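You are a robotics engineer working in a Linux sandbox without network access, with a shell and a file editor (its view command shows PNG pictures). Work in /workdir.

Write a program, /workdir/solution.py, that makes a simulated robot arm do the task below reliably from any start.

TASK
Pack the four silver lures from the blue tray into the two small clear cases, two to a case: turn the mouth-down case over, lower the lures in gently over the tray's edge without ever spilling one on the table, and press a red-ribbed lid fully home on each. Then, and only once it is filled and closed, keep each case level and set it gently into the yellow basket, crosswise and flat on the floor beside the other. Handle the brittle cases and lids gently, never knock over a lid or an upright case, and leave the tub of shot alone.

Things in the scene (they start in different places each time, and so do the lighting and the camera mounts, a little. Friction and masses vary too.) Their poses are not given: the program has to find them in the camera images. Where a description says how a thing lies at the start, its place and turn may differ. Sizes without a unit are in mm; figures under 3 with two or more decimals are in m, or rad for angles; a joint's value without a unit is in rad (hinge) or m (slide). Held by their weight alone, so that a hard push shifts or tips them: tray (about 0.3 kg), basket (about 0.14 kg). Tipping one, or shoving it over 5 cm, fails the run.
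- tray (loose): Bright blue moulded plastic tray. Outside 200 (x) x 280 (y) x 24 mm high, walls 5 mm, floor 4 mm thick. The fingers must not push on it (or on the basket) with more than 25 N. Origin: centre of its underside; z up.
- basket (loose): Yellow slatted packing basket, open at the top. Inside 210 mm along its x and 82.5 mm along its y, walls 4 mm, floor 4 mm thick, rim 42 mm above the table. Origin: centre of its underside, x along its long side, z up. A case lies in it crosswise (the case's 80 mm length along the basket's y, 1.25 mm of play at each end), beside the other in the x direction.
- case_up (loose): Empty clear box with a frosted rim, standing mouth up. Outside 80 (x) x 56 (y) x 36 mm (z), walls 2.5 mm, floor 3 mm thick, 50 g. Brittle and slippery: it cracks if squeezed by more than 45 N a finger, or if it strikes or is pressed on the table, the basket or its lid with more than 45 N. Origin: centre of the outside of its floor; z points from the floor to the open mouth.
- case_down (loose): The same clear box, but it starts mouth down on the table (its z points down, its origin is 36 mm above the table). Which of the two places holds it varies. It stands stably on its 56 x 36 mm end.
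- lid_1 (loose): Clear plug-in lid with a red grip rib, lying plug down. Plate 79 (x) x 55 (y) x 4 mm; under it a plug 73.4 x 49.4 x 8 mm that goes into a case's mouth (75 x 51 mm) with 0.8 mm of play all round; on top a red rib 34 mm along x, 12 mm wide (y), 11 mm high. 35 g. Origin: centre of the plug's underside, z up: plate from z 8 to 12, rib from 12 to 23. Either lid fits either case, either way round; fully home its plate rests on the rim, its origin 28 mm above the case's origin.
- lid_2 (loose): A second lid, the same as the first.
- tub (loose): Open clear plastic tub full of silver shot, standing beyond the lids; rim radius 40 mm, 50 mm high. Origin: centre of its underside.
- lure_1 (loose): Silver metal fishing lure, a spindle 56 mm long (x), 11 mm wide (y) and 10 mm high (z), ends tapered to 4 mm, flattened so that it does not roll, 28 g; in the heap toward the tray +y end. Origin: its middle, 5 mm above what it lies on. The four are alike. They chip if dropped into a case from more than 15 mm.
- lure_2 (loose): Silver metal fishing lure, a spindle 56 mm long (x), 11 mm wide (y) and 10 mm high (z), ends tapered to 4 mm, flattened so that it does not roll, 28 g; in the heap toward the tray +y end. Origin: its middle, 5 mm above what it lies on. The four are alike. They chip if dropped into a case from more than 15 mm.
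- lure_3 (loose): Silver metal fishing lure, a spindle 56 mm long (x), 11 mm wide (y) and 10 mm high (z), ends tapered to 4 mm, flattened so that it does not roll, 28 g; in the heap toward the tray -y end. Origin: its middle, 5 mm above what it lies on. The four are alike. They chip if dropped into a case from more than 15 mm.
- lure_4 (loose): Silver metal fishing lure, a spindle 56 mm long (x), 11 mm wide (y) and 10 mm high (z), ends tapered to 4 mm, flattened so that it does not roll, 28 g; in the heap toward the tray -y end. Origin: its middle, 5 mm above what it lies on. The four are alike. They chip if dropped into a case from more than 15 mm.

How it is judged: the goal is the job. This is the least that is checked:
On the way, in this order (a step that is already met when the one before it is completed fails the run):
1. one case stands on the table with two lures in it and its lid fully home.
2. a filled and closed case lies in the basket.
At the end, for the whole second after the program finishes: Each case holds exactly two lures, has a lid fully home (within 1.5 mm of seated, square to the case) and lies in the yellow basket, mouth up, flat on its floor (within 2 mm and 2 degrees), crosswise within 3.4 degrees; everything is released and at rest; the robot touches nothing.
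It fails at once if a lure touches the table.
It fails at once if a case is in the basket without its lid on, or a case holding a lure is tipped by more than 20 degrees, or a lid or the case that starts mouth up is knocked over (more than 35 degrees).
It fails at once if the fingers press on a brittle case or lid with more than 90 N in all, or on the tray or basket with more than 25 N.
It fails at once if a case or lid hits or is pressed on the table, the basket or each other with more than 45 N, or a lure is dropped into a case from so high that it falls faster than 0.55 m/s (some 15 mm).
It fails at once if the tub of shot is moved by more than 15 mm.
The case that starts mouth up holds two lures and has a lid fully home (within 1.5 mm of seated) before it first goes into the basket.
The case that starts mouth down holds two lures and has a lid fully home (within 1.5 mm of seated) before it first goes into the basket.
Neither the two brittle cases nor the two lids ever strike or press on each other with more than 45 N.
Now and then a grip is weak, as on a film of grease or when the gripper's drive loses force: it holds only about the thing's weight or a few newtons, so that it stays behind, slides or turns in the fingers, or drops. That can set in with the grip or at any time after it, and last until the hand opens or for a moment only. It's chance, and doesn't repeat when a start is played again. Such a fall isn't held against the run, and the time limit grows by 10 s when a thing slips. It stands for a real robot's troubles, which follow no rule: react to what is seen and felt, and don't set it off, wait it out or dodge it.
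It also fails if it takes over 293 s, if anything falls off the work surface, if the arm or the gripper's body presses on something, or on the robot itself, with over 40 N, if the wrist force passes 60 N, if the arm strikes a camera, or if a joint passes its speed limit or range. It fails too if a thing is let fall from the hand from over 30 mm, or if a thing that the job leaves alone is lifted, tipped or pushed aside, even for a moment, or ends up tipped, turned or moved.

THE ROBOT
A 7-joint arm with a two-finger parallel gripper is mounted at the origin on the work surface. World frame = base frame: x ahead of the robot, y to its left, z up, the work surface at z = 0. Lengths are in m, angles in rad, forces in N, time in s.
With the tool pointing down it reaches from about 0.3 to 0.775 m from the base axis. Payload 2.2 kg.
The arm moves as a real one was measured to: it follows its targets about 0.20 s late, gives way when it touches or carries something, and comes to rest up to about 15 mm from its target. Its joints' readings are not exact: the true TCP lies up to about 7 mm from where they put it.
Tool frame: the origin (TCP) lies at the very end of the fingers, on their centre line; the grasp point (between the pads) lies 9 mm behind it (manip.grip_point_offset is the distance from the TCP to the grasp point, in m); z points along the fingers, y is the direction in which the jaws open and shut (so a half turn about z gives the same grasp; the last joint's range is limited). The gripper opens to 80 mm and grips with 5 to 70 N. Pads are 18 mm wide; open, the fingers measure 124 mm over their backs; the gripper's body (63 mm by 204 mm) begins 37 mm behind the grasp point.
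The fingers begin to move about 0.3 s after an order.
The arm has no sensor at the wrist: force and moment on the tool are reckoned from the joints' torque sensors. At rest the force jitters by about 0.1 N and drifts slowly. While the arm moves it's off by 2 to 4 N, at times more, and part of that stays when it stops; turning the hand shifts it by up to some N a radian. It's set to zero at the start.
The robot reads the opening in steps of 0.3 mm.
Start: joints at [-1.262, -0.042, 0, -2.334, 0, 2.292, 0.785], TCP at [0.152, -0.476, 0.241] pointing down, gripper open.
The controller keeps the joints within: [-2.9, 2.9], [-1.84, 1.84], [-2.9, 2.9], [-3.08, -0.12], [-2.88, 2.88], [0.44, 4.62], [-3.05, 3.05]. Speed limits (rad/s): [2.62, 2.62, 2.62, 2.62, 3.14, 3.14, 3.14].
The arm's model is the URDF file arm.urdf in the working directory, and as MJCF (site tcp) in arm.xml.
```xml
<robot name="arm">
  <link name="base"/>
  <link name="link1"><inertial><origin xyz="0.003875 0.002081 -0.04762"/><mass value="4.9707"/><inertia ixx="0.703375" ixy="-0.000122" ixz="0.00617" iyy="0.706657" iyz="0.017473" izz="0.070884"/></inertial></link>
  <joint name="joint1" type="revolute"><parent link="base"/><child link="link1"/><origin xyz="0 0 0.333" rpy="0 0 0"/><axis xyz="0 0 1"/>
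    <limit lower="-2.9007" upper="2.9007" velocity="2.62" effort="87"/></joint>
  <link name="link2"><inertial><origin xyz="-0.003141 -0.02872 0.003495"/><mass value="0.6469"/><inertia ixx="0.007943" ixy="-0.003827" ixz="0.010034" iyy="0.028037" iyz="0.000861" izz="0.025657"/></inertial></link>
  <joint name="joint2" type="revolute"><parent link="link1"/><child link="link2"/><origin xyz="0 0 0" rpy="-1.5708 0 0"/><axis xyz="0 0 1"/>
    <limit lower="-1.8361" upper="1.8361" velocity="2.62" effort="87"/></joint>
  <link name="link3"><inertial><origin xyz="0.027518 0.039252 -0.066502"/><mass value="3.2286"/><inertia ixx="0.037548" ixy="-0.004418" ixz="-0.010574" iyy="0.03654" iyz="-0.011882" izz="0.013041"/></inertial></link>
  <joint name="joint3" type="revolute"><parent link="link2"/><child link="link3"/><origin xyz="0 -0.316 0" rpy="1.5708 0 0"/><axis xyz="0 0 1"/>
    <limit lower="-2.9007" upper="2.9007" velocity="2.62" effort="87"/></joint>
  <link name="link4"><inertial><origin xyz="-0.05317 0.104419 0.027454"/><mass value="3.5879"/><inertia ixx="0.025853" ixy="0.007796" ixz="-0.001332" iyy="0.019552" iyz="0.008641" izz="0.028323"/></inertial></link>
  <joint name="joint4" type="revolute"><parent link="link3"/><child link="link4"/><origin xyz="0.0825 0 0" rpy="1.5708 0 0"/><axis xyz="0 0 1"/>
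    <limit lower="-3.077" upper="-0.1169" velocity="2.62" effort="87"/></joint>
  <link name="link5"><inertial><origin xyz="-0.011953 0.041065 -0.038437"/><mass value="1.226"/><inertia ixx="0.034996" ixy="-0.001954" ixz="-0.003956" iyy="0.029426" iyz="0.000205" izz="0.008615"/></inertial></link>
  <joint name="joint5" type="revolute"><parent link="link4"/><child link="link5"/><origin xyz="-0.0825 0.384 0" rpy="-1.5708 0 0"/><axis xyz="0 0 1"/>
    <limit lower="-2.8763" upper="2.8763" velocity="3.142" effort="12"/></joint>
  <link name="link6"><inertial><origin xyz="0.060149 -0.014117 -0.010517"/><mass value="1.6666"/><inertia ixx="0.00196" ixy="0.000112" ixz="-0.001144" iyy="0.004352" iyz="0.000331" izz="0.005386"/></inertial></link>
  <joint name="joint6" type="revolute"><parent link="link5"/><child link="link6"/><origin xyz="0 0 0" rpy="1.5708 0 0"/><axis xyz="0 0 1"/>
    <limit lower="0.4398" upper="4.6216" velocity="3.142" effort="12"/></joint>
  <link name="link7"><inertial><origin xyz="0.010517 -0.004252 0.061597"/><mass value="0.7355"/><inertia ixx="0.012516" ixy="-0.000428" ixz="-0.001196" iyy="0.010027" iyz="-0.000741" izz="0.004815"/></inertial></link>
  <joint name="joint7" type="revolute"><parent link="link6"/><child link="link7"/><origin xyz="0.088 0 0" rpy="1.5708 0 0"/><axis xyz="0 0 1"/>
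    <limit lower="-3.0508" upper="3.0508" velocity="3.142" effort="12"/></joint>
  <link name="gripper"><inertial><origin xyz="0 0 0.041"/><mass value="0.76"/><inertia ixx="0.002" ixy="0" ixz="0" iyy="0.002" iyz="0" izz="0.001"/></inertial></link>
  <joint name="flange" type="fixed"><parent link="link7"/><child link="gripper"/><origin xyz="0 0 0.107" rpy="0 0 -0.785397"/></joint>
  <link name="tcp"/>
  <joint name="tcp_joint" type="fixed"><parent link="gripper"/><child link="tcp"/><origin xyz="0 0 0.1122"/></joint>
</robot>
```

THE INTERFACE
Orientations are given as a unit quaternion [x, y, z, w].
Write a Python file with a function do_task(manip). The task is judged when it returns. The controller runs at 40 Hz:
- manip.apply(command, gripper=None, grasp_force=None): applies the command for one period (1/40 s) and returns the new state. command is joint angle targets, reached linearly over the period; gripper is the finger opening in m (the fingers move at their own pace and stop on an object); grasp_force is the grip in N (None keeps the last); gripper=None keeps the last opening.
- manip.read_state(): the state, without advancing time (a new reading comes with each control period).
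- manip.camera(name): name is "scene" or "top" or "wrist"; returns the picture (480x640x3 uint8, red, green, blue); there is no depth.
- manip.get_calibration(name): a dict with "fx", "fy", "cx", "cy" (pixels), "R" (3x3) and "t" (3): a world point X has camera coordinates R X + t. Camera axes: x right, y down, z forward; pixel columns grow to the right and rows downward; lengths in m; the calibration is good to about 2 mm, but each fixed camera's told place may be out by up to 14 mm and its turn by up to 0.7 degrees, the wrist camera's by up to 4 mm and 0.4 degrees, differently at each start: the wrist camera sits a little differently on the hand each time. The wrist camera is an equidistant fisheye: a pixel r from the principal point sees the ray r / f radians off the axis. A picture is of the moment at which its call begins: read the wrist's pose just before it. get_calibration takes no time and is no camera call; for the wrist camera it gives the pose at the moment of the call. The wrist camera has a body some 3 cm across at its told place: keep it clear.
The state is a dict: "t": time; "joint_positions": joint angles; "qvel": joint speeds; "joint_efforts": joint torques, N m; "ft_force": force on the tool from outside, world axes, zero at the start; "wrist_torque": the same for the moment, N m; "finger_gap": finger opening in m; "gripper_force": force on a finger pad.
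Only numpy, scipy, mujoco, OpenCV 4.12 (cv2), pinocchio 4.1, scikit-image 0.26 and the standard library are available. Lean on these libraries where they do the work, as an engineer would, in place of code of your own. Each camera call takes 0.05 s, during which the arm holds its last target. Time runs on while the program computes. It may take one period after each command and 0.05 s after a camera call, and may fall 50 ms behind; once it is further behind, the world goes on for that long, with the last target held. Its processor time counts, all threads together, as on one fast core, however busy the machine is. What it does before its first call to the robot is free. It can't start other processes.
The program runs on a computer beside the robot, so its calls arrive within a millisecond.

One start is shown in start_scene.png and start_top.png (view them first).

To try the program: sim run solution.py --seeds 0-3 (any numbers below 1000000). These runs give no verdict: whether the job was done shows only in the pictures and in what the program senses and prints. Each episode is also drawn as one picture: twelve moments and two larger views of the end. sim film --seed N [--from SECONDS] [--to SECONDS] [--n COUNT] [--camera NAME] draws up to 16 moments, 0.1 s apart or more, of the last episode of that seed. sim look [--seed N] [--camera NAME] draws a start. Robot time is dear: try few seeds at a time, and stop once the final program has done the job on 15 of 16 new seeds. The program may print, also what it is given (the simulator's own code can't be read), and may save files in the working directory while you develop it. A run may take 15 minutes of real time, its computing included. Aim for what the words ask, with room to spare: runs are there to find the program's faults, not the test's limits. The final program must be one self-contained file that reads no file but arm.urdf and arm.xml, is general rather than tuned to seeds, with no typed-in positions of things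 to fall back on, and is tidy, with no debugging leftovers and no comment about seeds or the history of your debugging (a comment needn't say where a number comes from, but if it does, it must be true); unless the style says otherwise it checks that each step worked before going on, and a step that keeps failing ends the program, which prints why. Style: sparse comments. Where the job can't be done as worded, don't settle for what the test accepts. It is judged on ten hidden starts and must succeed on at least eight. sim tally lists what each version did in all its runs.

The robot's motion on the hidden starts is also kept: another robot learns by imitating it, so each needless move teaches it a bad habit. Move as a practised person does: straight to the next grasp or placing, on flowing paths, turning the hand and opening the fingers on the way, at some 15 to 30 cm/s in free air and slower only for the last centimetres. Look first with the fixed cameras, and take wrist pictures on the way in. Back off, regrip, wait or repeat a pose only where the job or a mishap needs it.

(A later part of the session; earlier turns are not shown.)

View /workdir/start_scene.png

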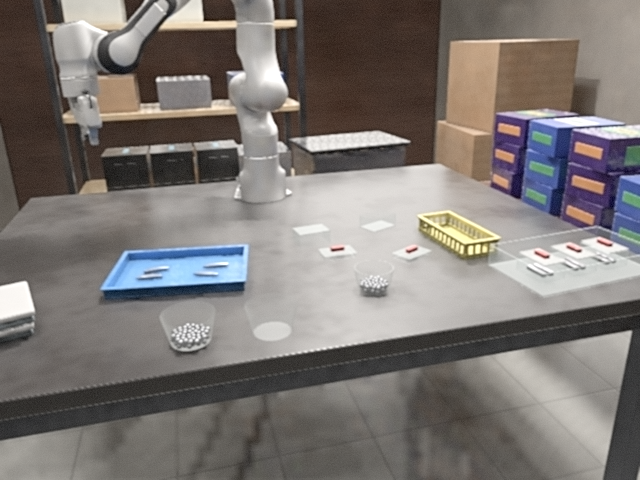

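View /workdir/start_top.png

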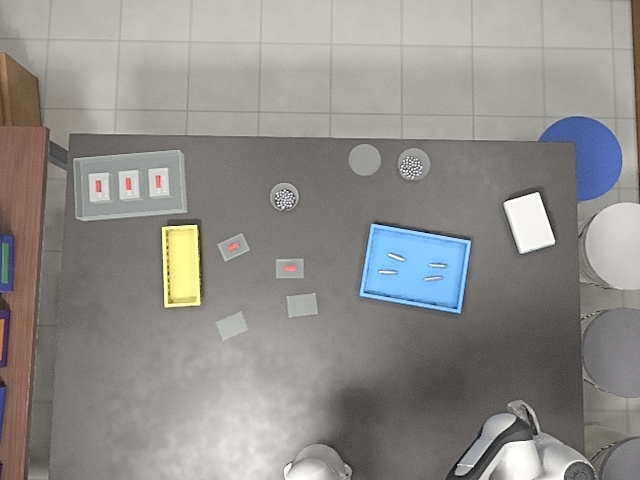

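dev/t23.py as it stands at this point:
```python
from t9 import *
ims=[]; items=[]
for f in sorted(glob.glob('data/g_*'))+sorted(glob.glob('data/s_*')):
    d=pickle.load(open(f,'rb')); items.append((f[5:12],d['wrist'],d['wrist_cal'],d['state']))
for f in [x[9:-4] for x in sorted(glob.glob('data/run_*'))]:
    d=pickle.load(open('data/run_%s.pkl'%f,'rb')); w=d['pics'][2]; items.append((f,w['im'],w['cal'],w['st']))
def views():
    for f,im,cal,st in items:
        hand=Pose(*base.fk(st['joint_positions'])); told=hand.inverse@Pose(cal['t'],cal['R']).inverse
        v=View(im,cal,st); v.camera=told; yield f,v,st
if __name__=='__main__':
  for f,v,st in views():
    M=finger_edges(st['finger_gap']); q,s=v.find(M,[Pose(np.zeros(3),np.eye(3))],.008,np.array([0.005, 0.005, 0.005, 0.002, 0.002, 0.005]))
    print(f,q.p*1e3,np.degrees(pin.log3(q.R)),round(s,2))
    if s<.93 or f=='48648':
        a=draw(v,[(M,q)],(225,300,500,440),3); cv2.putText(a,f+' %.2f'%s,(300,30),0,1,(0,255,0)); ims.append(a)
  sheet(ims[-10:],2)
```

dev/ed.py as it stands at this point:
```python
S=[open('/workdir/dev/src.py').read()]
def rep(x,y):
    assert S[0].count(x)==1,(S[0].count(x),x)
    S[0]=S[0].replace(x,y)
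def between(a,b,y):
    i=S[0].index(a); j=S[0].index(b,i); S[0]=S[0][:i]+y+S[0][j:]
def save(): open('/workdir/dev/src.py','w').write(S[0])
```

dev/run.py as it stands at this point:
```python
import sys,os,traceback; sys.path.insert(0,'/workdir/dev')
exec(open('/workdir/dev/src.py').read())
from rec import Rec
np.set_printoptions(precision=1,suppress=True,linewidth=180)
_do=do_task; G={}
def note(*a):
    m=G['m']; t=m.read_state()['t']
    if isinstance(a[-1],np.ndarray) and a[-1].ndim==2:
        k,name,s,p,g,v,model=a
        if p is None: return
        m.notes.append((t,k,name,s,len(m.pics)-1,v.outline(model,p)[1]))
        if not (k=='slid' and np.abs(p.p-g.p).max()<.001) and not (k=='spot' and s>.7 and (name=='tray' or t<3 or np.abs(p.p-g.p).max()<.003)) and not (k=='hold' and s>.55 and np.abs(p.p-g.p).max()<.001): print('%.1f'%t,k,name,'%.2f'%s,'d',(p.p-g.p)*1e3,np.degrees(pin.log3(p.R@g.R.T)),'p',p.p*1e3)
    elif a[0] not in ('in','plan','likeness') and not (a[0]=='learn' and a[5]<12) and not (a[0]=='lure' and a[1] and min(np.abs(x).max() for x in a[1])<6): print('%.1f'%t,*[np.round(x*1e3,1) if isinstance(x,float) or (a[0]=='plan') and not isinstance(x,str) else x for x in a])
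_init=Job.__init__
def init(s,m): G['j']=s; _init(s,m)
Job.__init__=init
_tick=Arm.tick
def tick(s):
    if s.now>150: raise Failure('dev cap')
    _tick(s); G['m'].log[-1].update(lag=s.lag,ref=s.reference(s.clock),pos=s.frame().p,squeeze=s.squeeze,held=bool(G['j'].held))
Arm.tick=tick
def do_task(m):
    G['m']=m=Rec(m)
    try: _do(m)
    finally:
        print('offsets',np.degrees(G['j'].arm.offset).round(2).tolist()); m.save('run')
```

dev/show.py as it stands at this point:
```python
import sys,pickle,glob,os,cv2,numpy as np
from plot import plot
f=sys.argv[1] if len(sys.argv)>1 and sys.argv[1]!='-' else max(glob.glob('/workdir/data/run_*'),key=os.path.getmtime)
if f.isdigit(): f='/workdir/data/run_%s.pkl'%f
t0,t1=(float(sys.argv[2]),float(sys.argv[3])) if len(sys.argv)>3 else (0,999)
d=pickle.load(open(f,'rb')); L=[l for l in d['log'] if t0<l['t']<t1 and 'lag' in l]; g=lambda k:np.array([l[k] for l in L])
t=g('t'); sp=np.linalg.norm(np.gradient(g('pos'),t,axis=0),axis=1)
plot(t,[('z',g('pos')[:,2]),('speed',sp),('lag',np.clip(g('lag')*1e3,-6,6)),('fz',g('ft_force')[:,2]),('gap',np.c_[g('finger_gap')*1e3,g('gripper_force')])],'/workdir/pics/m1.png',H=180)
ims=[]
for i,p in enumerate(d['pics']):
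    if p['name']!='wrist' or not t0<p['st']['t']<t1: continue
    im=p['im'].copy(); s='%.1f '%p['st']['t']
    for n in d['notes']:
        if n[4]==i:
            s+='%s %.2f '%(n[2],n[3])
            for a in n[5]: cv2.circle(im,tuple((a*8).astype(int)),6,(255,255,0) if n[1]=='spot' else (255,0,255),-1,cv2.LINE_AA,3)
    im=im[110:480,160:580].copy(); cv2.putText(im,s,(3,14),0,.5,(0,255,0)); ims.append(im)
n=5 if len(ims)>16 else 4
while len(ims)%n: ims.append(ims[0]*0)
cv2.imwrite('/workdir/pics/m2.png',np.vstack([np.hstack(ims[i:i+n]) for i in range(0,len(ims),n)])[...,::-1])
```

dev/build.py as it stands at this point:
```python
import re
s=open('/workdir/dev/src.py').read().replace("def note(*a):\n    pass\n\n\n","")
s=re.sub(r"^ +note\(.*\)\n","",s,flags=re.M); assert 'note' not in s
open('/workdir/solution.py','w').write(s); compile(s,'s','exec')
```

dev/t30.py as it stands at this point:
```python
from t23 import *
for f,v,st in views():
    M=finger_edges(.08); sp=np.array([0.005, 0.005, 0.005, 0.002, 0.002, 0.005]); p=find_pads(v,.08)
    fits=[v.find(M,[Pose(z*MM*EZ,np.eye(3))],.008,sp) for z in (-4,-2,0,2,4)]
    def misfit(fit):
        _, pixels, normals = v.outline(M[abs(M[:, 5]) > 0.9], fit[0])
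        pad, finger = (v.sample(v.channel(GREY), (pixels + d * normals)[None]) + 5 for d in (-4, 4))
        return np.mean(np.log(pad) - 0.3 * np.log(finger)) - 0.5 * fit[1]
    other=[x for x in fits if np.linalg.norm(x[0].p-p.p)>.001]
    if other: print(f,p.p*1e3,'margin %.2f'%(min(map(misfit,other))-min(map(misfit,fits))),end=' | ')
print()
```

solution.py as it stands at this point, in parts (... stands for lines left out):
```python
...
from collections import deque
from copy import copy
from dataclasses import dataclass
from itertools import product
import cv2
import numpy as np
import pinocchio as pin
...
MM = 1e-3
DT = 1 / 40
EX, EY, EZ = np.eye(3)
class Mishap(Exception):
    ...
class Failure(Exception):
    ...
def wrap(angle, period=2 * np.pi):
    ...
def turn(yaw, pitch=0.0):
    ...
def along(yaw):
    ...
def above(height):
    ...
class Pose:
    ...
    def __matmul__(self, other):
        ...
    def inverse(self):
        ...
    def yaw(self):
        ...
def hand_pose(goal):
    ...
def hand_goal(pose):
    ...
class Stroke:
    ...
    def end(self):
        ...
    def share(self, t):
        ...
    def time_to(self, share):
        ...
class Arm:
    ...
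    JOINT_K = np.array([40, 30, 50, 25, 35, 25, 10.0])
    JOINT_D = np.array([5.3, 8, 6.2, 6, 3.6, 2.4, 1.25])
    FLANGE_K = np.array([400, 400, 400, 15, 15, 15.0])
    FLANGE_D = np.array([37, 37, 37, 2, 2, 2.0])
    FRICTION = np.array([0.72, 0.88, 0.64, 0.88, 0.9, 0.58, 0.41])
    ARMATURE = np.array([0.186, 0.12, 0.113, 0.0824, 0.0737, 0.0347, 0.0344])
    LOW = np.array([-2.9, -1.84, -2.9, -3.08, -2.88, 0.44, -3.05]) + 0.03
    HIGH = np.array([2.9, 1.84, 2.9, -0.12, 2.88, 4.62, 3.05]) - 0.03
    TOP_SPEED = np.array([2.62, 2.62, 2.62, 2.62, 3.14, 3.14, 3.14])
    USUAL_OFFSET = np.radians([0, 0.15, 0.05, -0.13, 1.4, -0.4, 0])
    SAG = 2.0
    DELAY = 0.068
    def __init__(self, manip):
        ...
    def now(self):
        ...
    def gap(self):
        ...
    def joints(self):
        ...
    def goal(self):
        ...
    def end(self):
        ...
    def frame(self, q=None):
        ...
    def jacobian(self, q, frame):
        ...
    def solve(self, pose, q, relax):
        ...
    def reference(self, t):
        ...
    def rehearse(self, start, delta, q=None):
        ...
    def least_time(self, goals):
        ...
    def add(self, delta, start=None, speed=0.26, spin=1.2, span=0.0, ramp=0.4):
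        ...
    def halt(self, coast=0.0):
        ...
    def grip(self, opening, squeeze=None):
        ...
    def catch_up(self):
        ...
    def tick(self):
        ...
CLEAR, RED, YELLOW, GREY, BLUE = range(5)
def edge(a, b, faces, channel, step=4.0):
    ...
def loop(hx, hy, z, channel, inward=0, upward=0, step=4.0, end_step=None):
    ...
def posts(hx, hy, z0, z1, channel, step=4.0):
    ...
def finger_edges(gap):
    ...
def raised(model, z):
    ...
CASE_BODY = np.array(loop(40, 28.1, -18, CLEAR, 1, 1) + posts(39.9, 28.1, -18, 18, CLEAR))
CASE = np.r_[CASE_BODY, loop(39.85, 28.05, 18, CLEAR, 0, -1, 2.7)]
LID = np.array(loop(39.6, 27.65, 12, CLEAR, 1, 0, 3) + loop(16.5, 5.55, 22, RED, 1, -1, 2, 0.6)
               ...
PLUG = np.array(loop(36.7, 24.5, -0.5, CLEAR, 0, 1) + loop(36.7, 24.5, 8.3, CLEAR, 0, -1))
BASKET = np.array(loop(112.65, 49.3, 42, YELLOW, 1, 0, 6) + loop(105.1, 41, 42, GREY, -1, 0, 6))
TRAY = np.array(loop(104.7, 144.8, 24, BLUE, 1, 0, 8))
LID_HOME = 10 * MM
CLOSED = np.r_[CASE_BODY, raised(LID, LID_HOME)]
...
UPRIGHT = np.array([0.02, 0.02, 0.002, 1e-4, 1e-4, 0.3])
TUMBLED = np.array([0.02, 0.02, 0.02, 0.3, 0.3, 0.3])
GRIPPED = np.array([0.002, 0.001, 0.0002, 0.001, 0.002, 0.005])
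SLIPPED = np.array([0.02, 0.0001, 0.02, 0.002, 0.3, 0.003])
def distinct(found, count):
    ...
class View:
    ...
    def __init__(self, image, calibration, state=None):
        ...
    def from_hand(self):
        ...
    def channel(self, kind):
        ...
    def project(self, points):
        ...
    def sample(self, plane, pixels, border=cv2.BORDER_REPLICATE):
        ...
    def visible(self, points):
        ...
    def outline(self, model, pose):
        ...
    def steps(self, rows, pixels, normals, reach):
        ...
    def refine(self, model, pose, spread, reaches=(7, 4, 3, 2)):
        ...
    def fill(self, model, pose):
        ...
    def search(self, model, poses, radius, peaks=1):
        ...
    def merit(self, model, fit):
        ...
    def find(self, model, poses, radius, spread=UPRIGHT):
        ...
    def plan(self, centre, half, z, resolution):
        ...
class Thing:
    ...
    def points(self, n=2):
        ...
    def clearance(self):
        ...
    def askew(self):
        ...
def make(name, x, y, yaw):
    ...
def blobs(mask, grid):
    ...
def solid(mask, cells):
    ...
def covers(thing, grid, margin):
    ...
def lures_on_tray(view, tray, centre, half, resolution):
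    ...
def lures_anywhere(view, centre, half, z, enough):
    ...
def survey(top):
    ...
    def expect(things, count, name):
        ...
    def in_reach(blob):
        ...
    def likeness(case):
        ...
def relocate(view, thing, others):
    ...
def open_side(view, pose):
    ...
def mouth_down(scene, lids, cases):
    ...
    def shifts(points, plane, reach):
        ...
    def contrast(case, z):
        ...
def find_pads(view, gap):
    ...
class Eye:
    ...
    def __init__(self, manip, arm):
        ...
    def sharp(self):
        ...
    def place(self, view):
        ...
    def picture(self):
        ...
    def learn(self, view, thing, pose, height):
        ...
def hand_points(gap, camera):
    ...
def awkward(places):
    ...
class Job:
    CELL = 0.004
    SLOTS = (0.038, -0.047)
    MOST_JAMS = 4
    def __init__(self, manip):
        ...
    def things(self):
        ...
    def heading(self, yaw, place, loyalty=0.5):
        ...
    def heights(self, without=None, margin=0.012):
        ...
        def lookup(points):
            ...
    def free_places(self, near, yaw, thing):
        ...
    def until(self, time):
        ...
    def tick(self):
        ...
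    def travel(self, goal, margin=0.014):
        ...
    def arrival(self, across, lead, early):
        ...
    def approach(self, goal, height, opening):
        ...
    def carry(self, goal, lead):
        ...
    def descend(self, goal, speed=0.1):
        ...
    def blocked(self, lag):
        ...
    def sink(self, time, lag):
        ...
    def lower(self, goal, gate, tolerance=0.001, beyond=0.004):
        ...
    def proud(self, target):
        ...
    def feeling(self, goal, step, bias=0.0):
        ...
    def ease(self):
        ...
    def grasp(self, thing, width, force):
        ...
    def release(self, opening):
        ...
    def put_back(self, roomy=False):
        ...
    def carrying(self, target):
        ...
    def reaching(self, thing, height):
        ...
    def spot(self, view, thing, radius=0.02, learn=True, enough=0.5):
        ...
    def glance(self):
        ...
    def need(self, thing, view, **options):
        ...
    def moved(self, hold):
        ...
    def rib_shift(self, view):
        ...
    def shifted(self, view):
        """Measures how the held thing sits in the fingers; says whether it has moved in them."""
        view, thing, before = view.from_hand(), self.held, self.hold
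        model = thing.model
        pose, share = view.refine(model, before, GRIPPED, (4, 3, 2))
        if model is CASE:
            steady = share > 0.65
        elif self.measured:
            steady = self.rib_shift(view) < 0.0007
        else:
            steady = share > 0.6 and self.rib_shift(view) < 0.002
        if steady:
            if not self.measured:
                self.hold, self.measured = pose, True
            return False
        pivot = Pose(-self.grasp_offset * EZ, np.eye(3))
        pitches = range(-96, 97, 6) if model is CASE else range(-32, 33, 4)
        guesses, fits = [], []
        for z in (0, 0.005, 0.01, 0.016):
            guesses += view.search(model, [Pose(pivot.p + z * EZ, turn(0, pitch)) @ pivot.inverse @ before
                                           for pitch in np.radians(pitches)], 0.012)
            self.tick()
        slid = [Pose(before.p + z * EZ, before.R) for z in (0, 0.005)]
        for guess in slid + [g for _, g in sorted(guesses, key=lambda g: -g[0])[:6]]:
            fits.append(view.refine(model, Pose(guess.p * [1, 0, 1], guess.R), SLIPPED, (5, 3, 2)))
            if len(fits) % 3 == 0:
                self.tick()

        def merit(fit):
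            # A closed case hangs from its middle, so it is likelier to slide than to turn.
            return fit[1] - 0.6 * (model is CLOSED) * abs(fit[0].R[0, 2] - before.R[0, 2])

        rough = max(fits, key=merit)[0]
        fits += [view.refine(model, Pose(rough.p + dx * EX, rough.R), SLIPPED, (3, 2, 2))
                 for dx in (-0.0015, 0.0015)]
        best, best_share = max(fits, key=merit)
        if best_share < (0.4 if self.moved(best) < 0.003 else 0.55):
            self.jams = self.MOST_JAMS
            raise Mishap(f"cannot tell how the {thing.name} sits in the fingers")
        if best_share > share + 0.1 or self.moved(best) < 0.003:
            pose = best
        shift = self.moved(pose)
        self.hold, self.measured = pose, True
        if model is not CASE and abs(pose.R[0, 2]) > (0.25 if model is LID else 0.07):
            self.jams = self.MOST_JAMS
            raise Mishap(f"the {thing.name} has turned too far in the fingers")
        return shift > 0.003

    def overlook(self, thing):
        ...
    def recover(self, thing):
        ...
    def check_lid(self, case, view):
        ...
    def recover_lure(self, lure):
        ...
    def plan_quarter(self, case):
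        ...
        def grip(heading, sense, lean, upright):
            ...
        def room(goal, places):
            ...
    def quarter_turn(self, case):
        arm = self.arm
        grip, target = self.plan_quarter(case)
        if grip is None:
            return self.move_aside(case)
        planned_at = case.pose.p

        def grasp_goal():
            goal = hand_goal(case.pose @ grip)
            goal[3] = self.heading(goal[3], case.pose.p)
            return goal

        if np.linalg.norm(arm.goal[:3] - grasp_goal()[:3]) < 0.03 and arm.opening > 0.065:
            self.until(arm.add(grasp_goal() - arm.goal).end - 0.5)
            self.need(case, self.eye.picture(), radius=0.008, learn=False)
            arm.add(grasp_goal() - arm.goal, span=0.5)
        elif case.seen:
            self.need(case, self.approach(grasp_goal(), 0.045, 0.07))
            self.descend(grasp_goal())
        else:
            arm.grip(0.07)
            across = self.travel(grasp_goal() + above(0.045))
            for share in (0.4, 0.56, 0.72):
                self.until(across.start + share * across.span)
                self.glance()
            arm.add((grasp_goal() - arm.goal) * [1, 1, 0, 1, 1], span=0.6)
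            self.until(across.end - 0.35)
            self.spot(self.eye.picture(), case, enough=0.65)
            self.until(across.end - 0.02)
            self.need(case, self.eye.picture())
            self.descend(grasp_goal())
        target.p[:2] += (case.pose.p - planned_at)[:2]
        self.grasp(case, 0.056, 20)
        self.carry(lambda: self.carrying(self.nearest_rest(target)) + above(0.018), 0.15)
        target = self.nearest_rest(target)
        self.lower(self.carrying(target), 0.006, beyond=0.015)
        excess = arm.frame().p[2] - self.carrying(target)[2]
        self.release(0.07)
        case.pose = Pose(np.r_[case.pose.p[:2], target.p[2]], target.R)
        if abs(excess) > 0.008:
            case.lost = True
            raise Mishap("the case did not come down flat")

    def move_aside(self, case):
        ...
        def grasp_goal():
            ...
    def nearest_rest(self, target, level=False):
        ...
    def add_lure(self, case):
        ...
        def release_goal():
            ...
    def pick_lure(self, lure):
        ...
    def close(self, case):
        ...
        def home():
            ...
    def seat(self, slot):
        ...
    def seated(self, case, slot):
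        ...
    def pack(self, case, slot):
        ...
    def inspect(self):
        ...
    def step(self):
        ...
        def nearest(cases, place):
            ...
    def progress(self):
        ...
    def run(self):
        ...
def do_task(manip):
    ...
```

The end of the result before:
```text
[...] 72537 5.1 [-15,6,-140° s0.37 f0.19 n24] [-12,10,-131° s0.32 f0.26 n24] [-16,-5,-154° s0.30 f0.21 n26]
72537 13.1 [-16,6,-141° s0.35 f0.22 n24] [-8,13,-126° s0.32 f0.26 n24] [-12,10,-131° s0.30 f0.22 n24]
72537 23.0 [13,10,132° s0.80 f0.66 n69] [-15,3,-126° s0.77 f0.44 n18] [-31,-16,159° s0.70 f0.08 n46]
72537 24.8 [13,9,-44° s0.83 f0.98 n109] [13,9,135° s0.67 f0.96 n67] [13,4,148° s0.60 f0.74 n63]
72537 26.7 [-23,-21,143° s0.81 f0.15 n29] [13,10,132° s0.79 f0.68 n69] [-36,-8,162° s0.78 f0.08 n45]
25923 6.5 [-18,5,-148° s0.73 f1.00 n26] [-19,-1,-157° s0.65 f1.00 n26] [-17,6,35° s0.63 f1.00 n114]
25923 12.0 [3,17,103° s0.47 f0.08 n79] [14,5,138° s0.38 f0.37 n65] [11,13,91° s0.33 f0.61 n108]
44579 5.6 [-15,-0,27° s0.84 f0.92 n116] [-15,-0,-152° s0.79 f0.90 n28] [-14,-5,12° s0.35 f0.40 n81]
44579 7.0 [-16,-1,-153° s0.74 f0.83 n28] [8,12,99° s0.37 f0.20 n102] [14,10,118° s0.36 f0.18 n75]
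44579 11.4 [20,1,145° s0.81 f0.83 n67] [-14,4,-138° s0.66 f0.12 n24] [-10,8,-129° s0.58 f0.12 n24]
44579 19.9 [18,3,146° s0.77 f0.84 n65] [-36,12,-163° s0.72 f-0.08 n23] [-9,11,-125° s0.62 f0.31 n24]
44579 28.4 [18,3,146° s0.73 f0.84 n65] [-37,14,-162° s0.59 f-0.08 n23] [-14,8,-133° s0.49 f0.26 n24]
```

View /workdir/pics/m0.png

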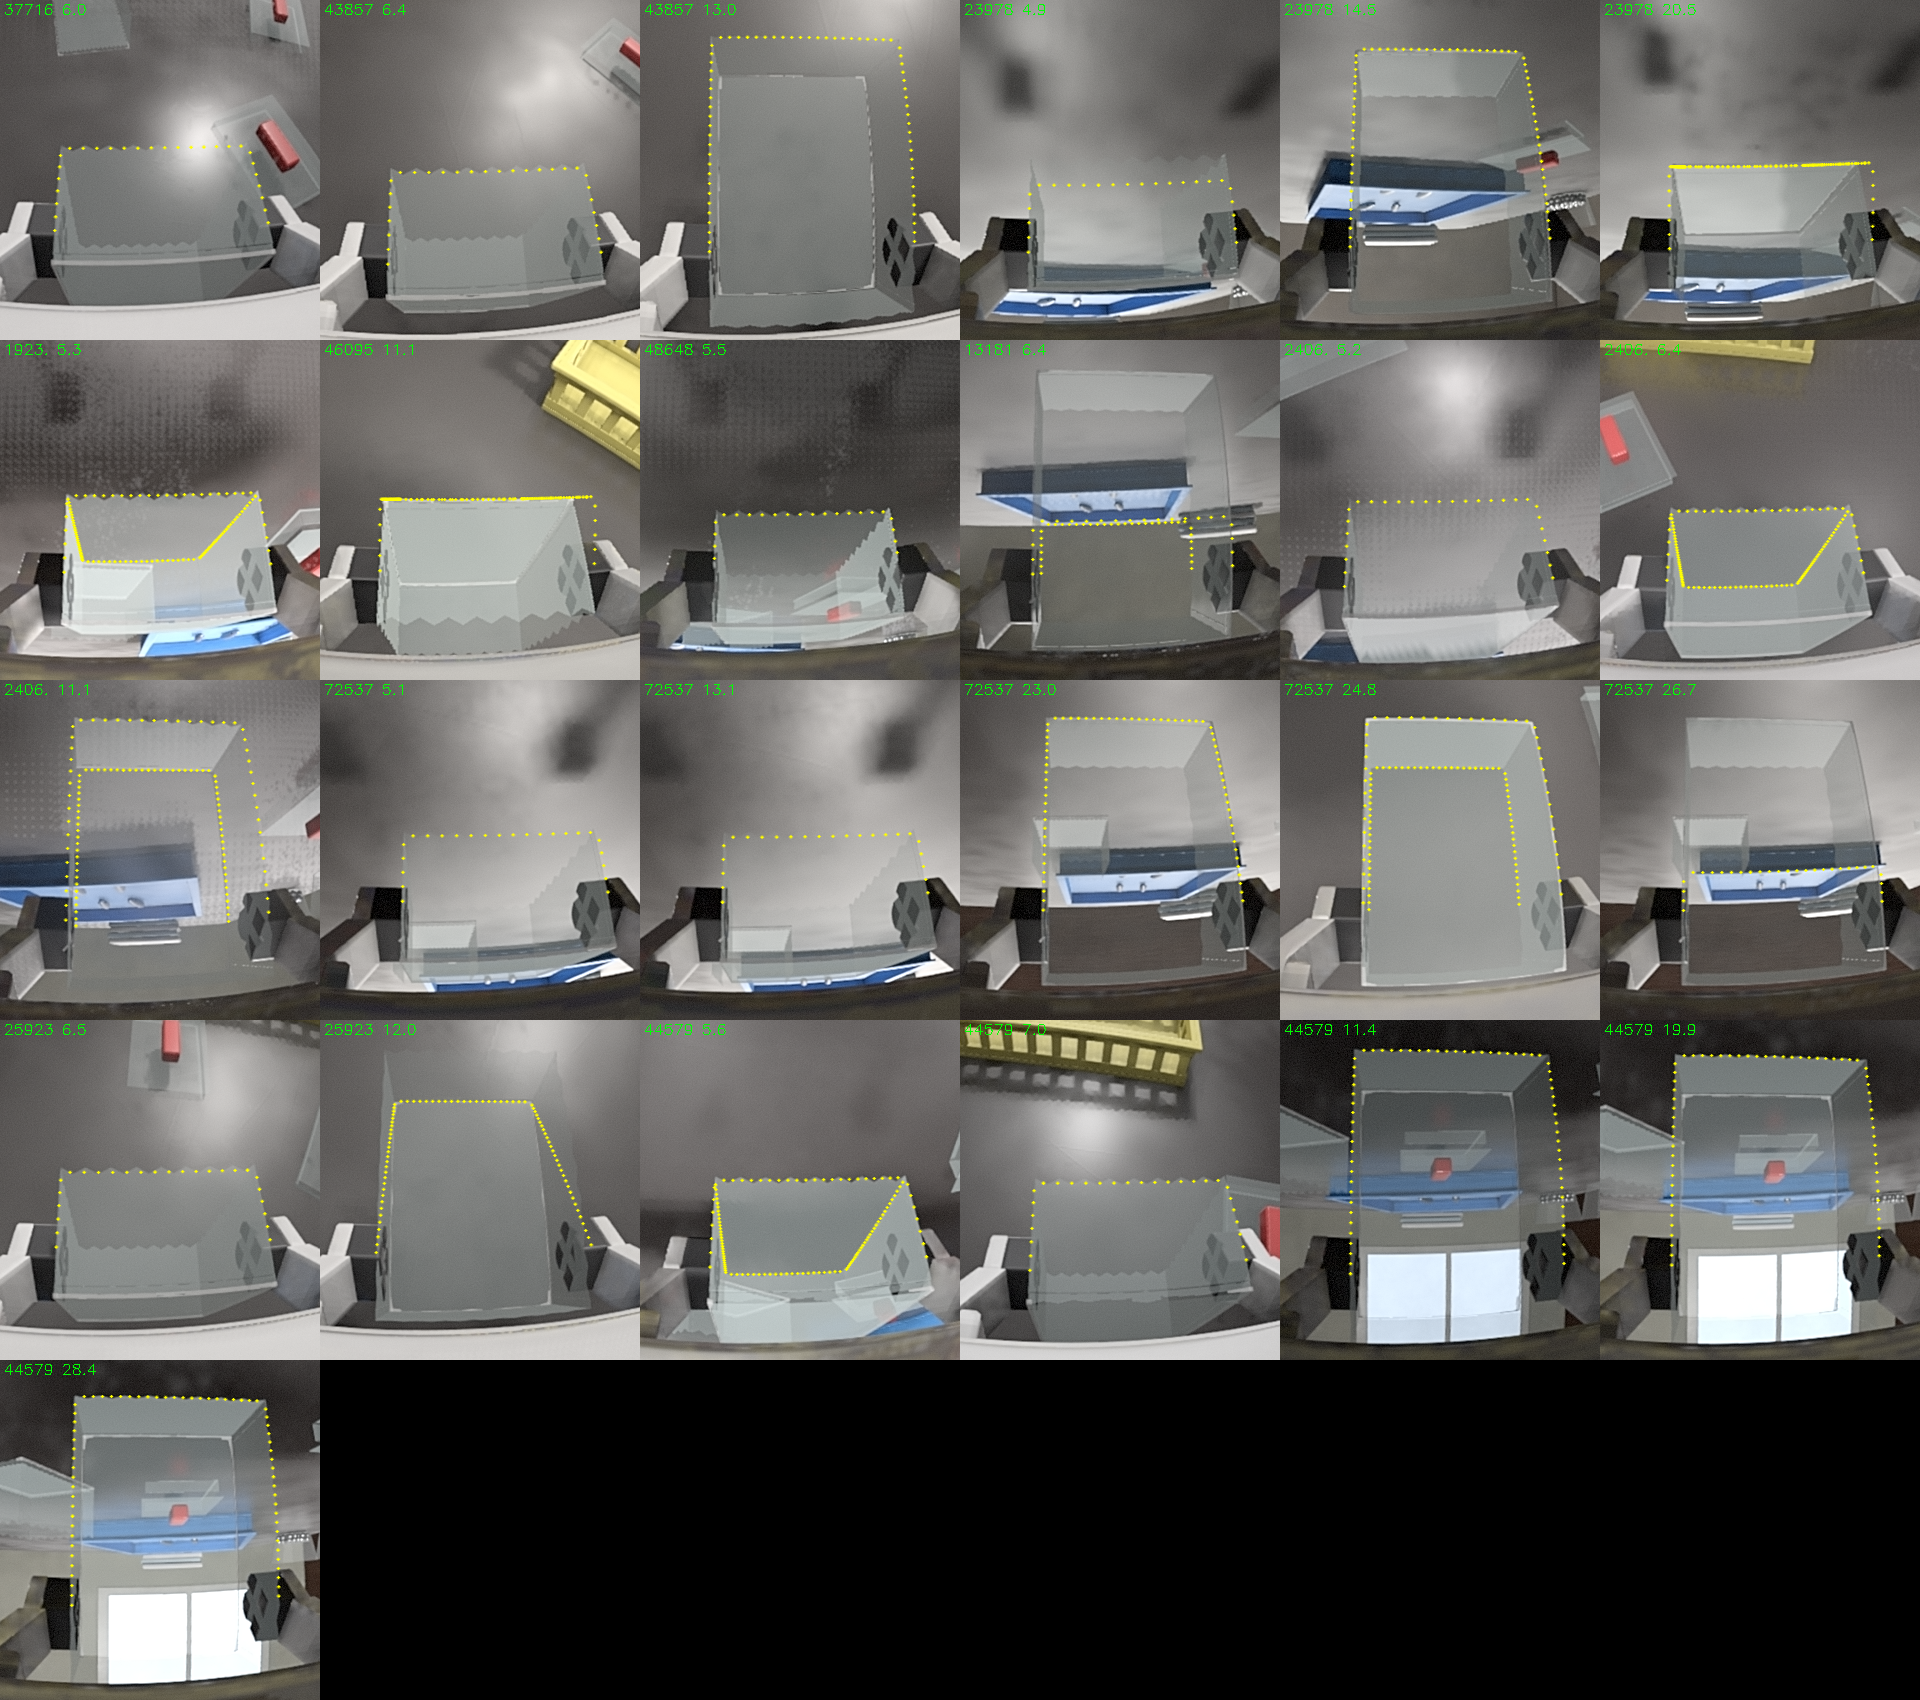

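```bash
cd /workdir/dev; cat > t30.py <<'E'
from t23 import *
import itertools
D=[]
for f,v,st in views():
    M=finger_edges(.08); sp=np.array([0.005, 0.005, 0.005, 0.002, 0.002, 0.005])
    fits=[v.find(M,[Pose(z*MM*EZ,np.eye(3))],.008,sp) for z in (-4,-2,0,2,4)]; F=[]
    for q,s in fits:
        _, px, n = v.outline(M[abs(M[:, 5]) > 0.9], q)
        a,b=(np.log(v.sample(v.channel(GREY), (px + d * n)[None]) + 5).mean() for d in (-3, 3))
        F.append((a,b,s,np.linalg.norm(q.p)*1e3,np.mean(np.sqrt(np.maximum(0,v.steps(*v.outline(M,q),0))))))
    F=np.array(F); k=2 if f=='44579' else int(np.argmax(F[:,4])); bad=np.array([np.linalg.norm(q.p-fits[k][0].p)>.001 for q,_ in fits])
    if F[k,3]>5: print('big',f,F[k])
    if bad.any(): D.append((f,F[k],F[bad]))
R=[]
for wb,ws in itertools.product((.3,.5,.6,.7,.8,1),(0,.5,1,1.5,2)):
    c=lambda F:F[...,0]-wb*F[...,1]-ws*F[...,2]+.2*np.maximum(0,F[...,3]-4.5)
    m=sorted((round(float((c(b).min()-c(t))/np.linalg.norm([1,wb,ws/2])),2),f) for f,t,b in D); R.append((m[:3],wb,ws))
for r in sorted(R)[-5:]: print(r)
E
python3 t30.py
```

```text
([(0.12, 'g_23063'), (0.27, 'g_38703'), (0.28, '15213')], 0.6, 2)
([(0.13, 'g_23063'), (0.17, 'g_38703'), (0.19, '46095')], 0.3, 1)
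([(0.13, 'g_23063'), (0.27, 'g_38703'), (0.29, '15213')], 0.5, 2)
([(0.14, 'g_23063'), (0.23, 'g_38703'), (0.25, '4086')], 0.3, 1.5)
([(0.14, 'g_23063'), (0.27, 'g_38703'), (0.28, '4086')], 0.3, 2)
```

```bash
cd /workdir/dev; python3 - <<'E'
from ed import *
rep("for d in (-4, 4))\n        return np.mean(np.log(pad) - 0.3 * np.log(finger)) - 0.5 * fit[1]","for d in (-3, 3))\n        too_far = max(0.0, np.linalg.norm(fit[0].p) / MM - 4.5)\n        return np.mean(np.log(pad) - 0.5 * np.log(finger)) - 2 * fit[1] + 0.2 * too_far")
rep("""        def merit(fit):
            # A closed case hangs from its middle, so it is likelier to slide than to turn.
            return fit[1] - 0.6 * (model is CLOSED) * abs(fit[0].R[0, 2] - before.R[0, 2])
""","""        def merit(fit):
            # Edges seen along the line of sight look alike, so of two fits the less turned one wins.
            return view.merit(model, fit) - 0.6 * (model is not LID) * min(
                0.25, np.linalg.norm(fit[0].R[:, 2] - before.R[:, 2]))
""")
between("        if model is CASE and share > max(0.2","        shift = self.moved(pose)","""        if model is CASE:
            # Against the light an empty case all but vanishes: only a clear sight of it elsewhere counts.
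            if view.merit(model, (best, best_share)) < max(0.75, view.merit(model, (pose, share)) + 0.25):
                return False
        elif best_share < (0.4 if self.moved(best) < 0.003 else 0.55):
            self.jams = self.MOST_JAMS
            raise Mishap(f"cannot tell how the {thing.name} sits in the fingers")
        if best_share > share + 0.1 or self.moved(best) < 0.003:
            pose = best
""")
rep("            steady = share > 0.65\n","            steady = view.merit(model, (pose, share)) > 0.65\n")
rep("            # Edges seen along the line of sight look alike, so of two fits the less turned one wins.\n","            # A case's slide and its turn can look alike; the slide is the likelier.\n")
save()
E
cat > t32.py <<'E'
from t23 import *
print(max(round(float(np.linalg.norm(find_pads(v,.08).p)*1e3),1) for f,v,st in views()),[(f,find_pads(v,.08).p*1e3) for f,v,st in views() if f in('44579','48648','4032')])
E
python3 t32.py; cd ..; sim run dev/run.py --seeds 306,307,310,311,312,313 > dev/out.txt; cut -c1-140 dev/out.txt | grep -v "drawn\|offsets\|saved\|final\| set -\?[0-2]\.\|proud -\?[01]\.\|hold case" | head -120
```

```text
4.8 [('4032', array([-0.5 ,  0.19, -4.47])), ('44579', array([-1.79,  1.08, -0.69])), ('48648', array([-1.38,  0.65,  2.21]))]
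seed 306: ran (67.2 s, 0.5 s of it while the program computed)
  peaks (forces smoothed over 0.04 s; joint_speed as a share of its limit): {'wrist_N': 8.77, 'joint_speed': 0.5}
  printed:
    3.0 spot case 1.00 d [-5.4 -4.7 -0.4] [ 0.  -0.   0.5] p [444.7 123.4  17.6]
    10.1 spot case 0.65 d [-0.4 -1.5 -0. ] [-0.   0.   0.7] p [513.9 226.5  40. ]
seed 307: ran (69.4 s, 0.55 s of it while the program computed)
  peaks (forces smoothed over 0.04 s; joint_speed as a share of its limit): {'wrist_N': 8.64, 'joint_speed': 0.58}
  printed:
    3.1 spot case 0.65 d [ -6.5 -20.5   0.1] [-0. -0.  0.] p [509.7  73.2  18.1]
    3.5 spot case 0.55 d [ -6.4 -20.3  -0.4] [ 0.  -0.   0.2] p [509.8  73.4  17.6]
    5.1 slid case 0.16 d [-0.3 -0.  -1.9] [-0.  -0.3 -0. ] p [-16.5  -0.    4.6]
    9.3 spot case 0.47 d [-1.5 -0.6 -0. ] [ 0.   0.  -2.3] p [509.2  73.2  40. ]
    10.7 slid case 0.31 d [ 1.5 -0.   2. ] [ 0.  -4.7 -0. ] p [16. -0. 11.]
    43.9 spot case 0.62 d [ 0.5  0.4 -0. ] [ 0.  0. -0.] p [478.  -82.5  18.6]
    44.9 hold lid 0.42 d [-0.9 -0.4 -0. ] [-0.  0. -0.] p [-0.7 -0.5 14.1]
    45.1 slid lid 0.78 d [-0.6  0.1  6.4] [-0.  -1.1 -0. ] p [-0.4 -0.  20.4]
seed 310: ran (67.0 s, 0.4 s of it while the program computed)
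  peaks (forces smoothed over 0.04 s; joint_speed as a share of its limit): {'wrist_N': 8.78, 'joint_speed': 0.63}
  printed:
    2.3 spot lid 0.64 d [-17.2  -2.8   8.3] [0.  0.  0.1] p [565.1  21.5   8.3]
    2.9 learn lid [ 0.   0.  -5.5 24.3  3.5] 1.4 10.2 17 820.5
    3.4 spot case 0.91 d [-2.7 -3.1  2. ] [ 0.   0.  -0.3] p [596.  173.3  20. ]
    49.8 spot case 0.65 d [-0.5 -0.4 -0. ] [-0.   0.  -1.1] p [423.4  92.8  18.9]
    55.1 spot basket 0.82 d [ 0.2  4.  -0.7] [ 0.   0.  -0.3] p [474.4 379.7  -0.7]
    60.9 slid case 0.97 d [-0.8  0.   6.8] [0.  0.5 0. ] p [-0.7  0.   6.1]
seed 311: ran (68.65 s, 1.95 s of it while the program computed)
  peaks (forces smoothed over 0.04 s; joint_speed as a share of its limit): {'wrist_N': 8.39, 'joint_speed': 0.62}
  printed:
    8.0 set -5.0
    10.2 spot case 0.97 d [ 2.1 -3.  -0. ] [-0.  -0.  -0.5] p [459.8 163.3  40. ]
    14.6 set -10.3
    14.9 s: the case did not come down flat
    18.0 recover case 0.79 d [ 2.1 -2.  -0.1] [-0.  -0.  -0.3] p [443.4 141.9  17.9]
seed 312: ran (72.06 s, 0.41 s of it while the program computed)
  peaks (forces smoothed over 0.04 s; joint_speed as a share of its limit): {'wrist_N': 8.17, 'joint_speed': 0.59}
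  printed:
    3.2 spot case 0.85 d [22.   7.8  0.9] [-0.  -0.  -2.2] p [484.  163.8  18.9]
    55.1 hold lid 0.74 d [-1.2 -0.1 -0. ] [ 0.  0. -0.] p [-1.2 -0.3 13.9]
    55.3 slid lid 0.95 d [-0.2  0.2 -1. ] [-0.  1. -0.] p [-0.1 -0.  12.9]
    55.3 proud -2.0 -0.5 [-0.4 -0.2 -1.7]
    56.7 spot case 0.82 d [-4.3 -0.6  0. ] [ 0.  -0.   0.4] p [482.  179.9  17. ]
    59.2 spot basket 0.75 d [-1.1  3.1  0.2] [ 0. -0.  0.] p [547.4 426.1   0.2]
    67.3 spot basket 0.64 d [ 0.3 -0.6 -0.1] [-0.  0. -0.] p [547.  425.8  -0.1]
seed 313: ran (70.18 s, 0.33 s of it while the program computed)
  peaks (forces smoothed over 0.04 s; joint_speed as a share of its limit): {'wrist_N': 8.7, 'joint_speed': 0.71}
  printed:
    9.4 spot case 0.69 d [ 0.3 -1.2  0. ] [-0.   0.   0.9] p [453.1 -24.9  40. ]
    18.7 spot case 0.74 d [-0.5  3.1 -1.2] [ 0.  -0.  -0.2] p [409.4 202.8  16.8]
    46.6 spot case 0.62 d [-0.7  0.1 -0. ] [-0.  -0.  -0.4] p [454.3 -25.7  18.9]
    52.2 spot case 0.56 d [-0.1  0.2 -0. ] [ 0.  -0.  -0.3] p [409.5 203.2  17.9]
    65.4 spot basket 0.70 d [ 0.4 -0.7 -0.7] [ 0.  -0.   0.1] p [502.7 390.6  -0.7]
6 run
```

```bash
cd /workdir; grep -A16 "seed 311: ran" dev/out.txt | cut -c1-120; f=$(grep -A40 "seed 311: ran" dev/out.txt | grep -m1 -o "run_[0-9]*" | cut -c5-); python3 dev/show.py $f 3 17
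```

View /workdir/pics/m1.png

View /workdir/pics/m2.png

```text
seed 311: ran (68.65 s, 1.95 s of it while the program computed)
  peaks (forces smoothed over 0.04 s; joint_speed as a share of its limit): {'wrist_N': 8.39, 'joint_speed': 0.62}
  printed:
    8.0 set -5.0
    10.2 spot case 0.97 d [ 2.1 -3.  -0. ] [-0.  -0.  -0.5] p [459.8 163.3  40. ]
    14.6 set -10.3
    14.9 s: the case did not come down flat
    18.0 recover case 0.79 d [ 2.1 -2.  -0.1] [-0.  -0.  -0.3] p [443.4 141.9  17.9]
    47.2 proud -0.4 -0.2 [-0.6 -0.1 -1.9]
    53.2 proud -0.4 -0.3 [-0.9 -0.3 -1.8]
    59.1 proud 0.1 0.3 [-0.4 -0.4 -1.9]
    65.9 proud -0.2 0.1 [-0.5 -0.3 -1.7]
    67.2 final case 0.81 d [ 1.3  0.7 -0.6] [-0.1  0.1 -0.2] p [437.5 345.1  21. ]
    67.2 final case 0.82 d [ 1.5  0.3 -0.3] [-0.1  0.1 -0.7] p [522.  336.1  21.7]
    offsets [0.0, 0.2, 0.02, -0.15, 1.42, -0.24, -0.0]
    saved /workdir/data/run_32192.pkl
seed 312: ran (72.06 s, 0.41 s of it while the program computed)
```

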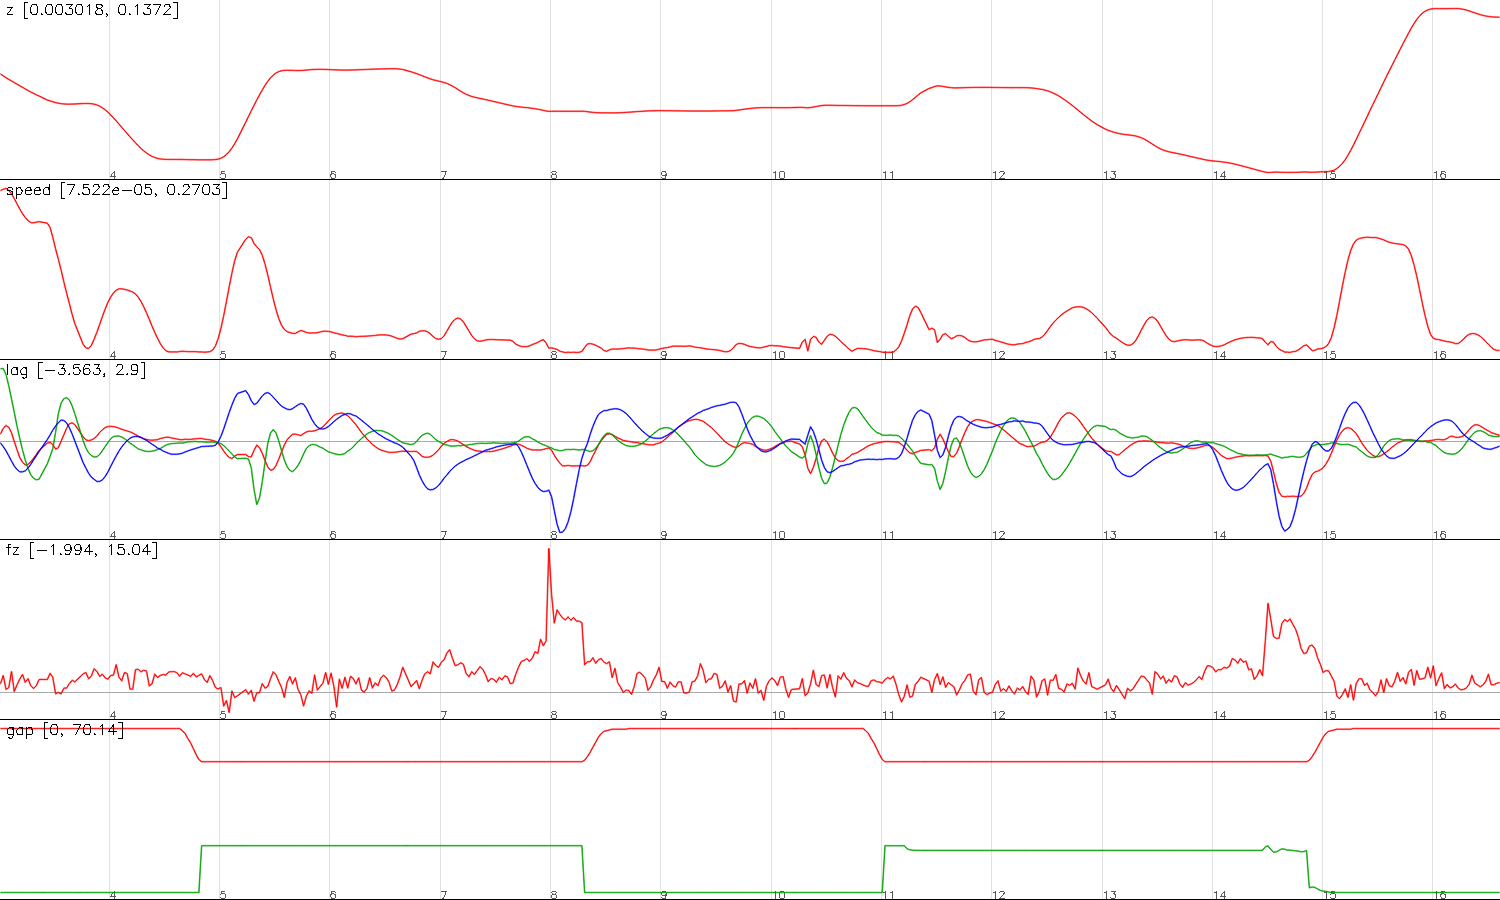

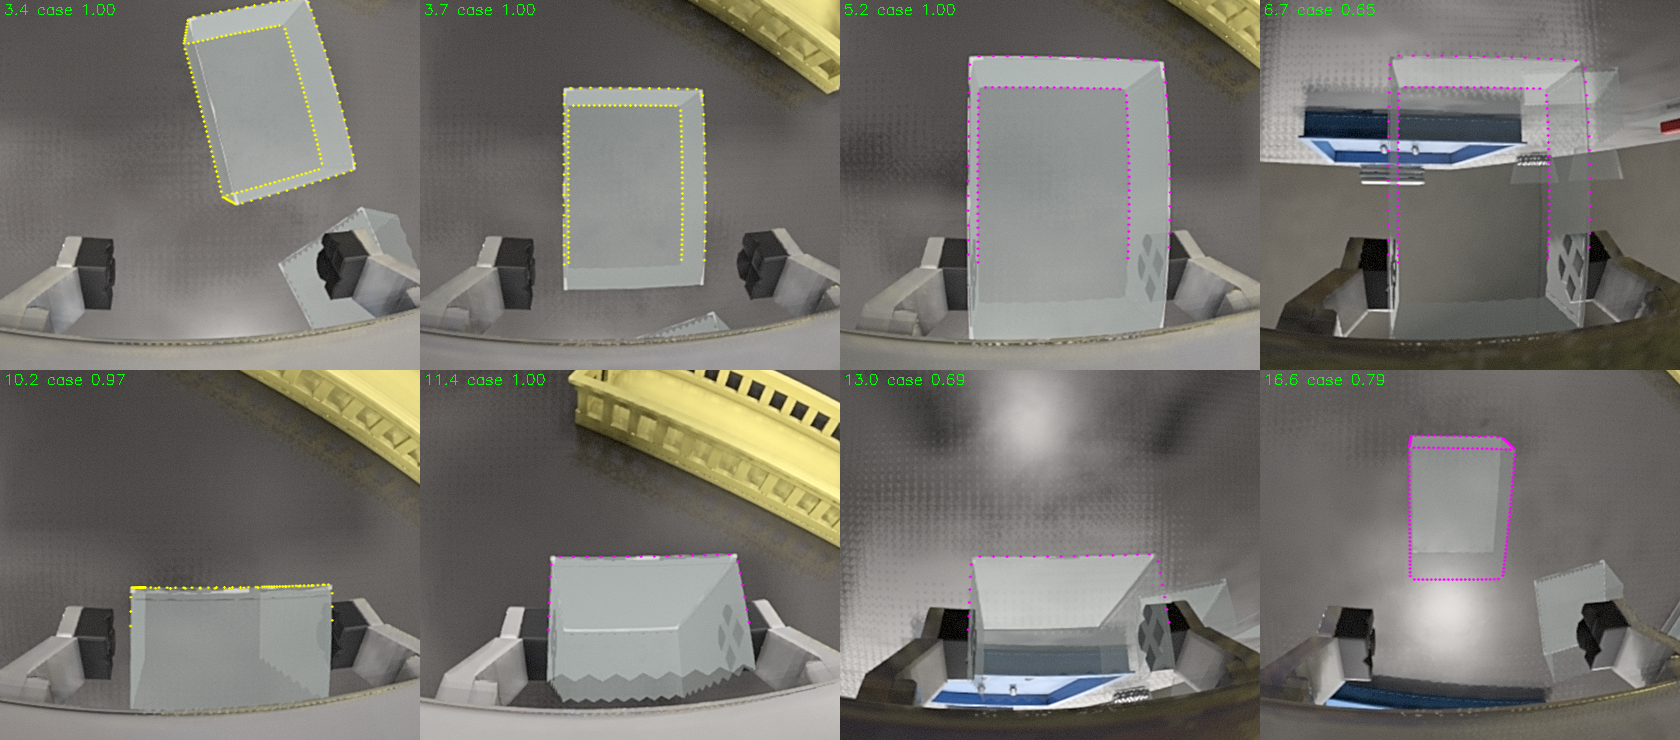

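```bash
cd /workdir/dev; python3 - <<'E'
from ed import *
rep("self.lower(self.carrying(target), 0.006, beyond=0.015)","self.lower(self.carrying(target), 0.006, beyond=0.004)")
rep("if abs(excess) > 0.008:","if excess > 0.008:")
save()
E
cd ..; python3 dev/build.py; awk 'length>120' solution.py; sim run solution.py --seeds 400-407 > dev/f1.txt; cut -c1-150 dev/f1.txt | grep -v drawn | head -70
```

```text
seed 400: ran (64.49 s, 0.34 s of it while the program computed)
  peaks (forces smoothed over 0.04 s; joint_speed as a share of its limit): {'wrist_N': 8.36, 'joint_speed': 0.62}
seed 401: ran (70.02 s, 0.39 s of it while the program computed)
  peaks (forces smoothed over 0.04 s; joint_speed as a share of its limit): {'wrist_N': 8.68, 'joint_speed': 0.52}
seed 402: ran (70.38 s, 0.33 s of it while the program computed)
  peaks (forces smoothed over 0.04 s; joint_speed as a share of its limit): {'wrist_N': 8.36, 'joint_speed': 0.64}
seed 403: ran (66.88 s, 0.36 s of it while the program computed)
  peaks (forces smoothed over 0.04 s; joint_speed as a share of its limit): {'wrist_N': 8.47, 'joint_speed': 0.73}
seed 404: ran (68.22 s, 0.74 s of it while the program computed)
  peaks (forces smoothed over 0.04 s; joint_speed as a share of its limit): {'wrist_N': 7.82, 'joint_speed': 0.59}
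seed 405: ran (69.68 s, 0.33 s of it while the program computed)
  peaks (forces smoothed over 0.04 s; joint_speed as a share of its limit): {'wrist_N': 8.32, 'joint_speed': 0.63}
  printed:
    56.7 s: the case did not reach the basket's floor
seed 406: ran (70.59 s, 0.32 s of it while the program computed)
  peaks (forces smoothed over 0.04 s; joint_speed as a share of its limit): {'wrist_N': 9.18, 'joint_speed': 0.81}
seed 407: ran (65.7 s, 1.43 s of it while the program computed)
  peaks (forces smoothed over 0.04 s; joint_speed as a share of its limit): {'wrist_N': 8.86, 'joint_speed': 0.79}
8 run
```

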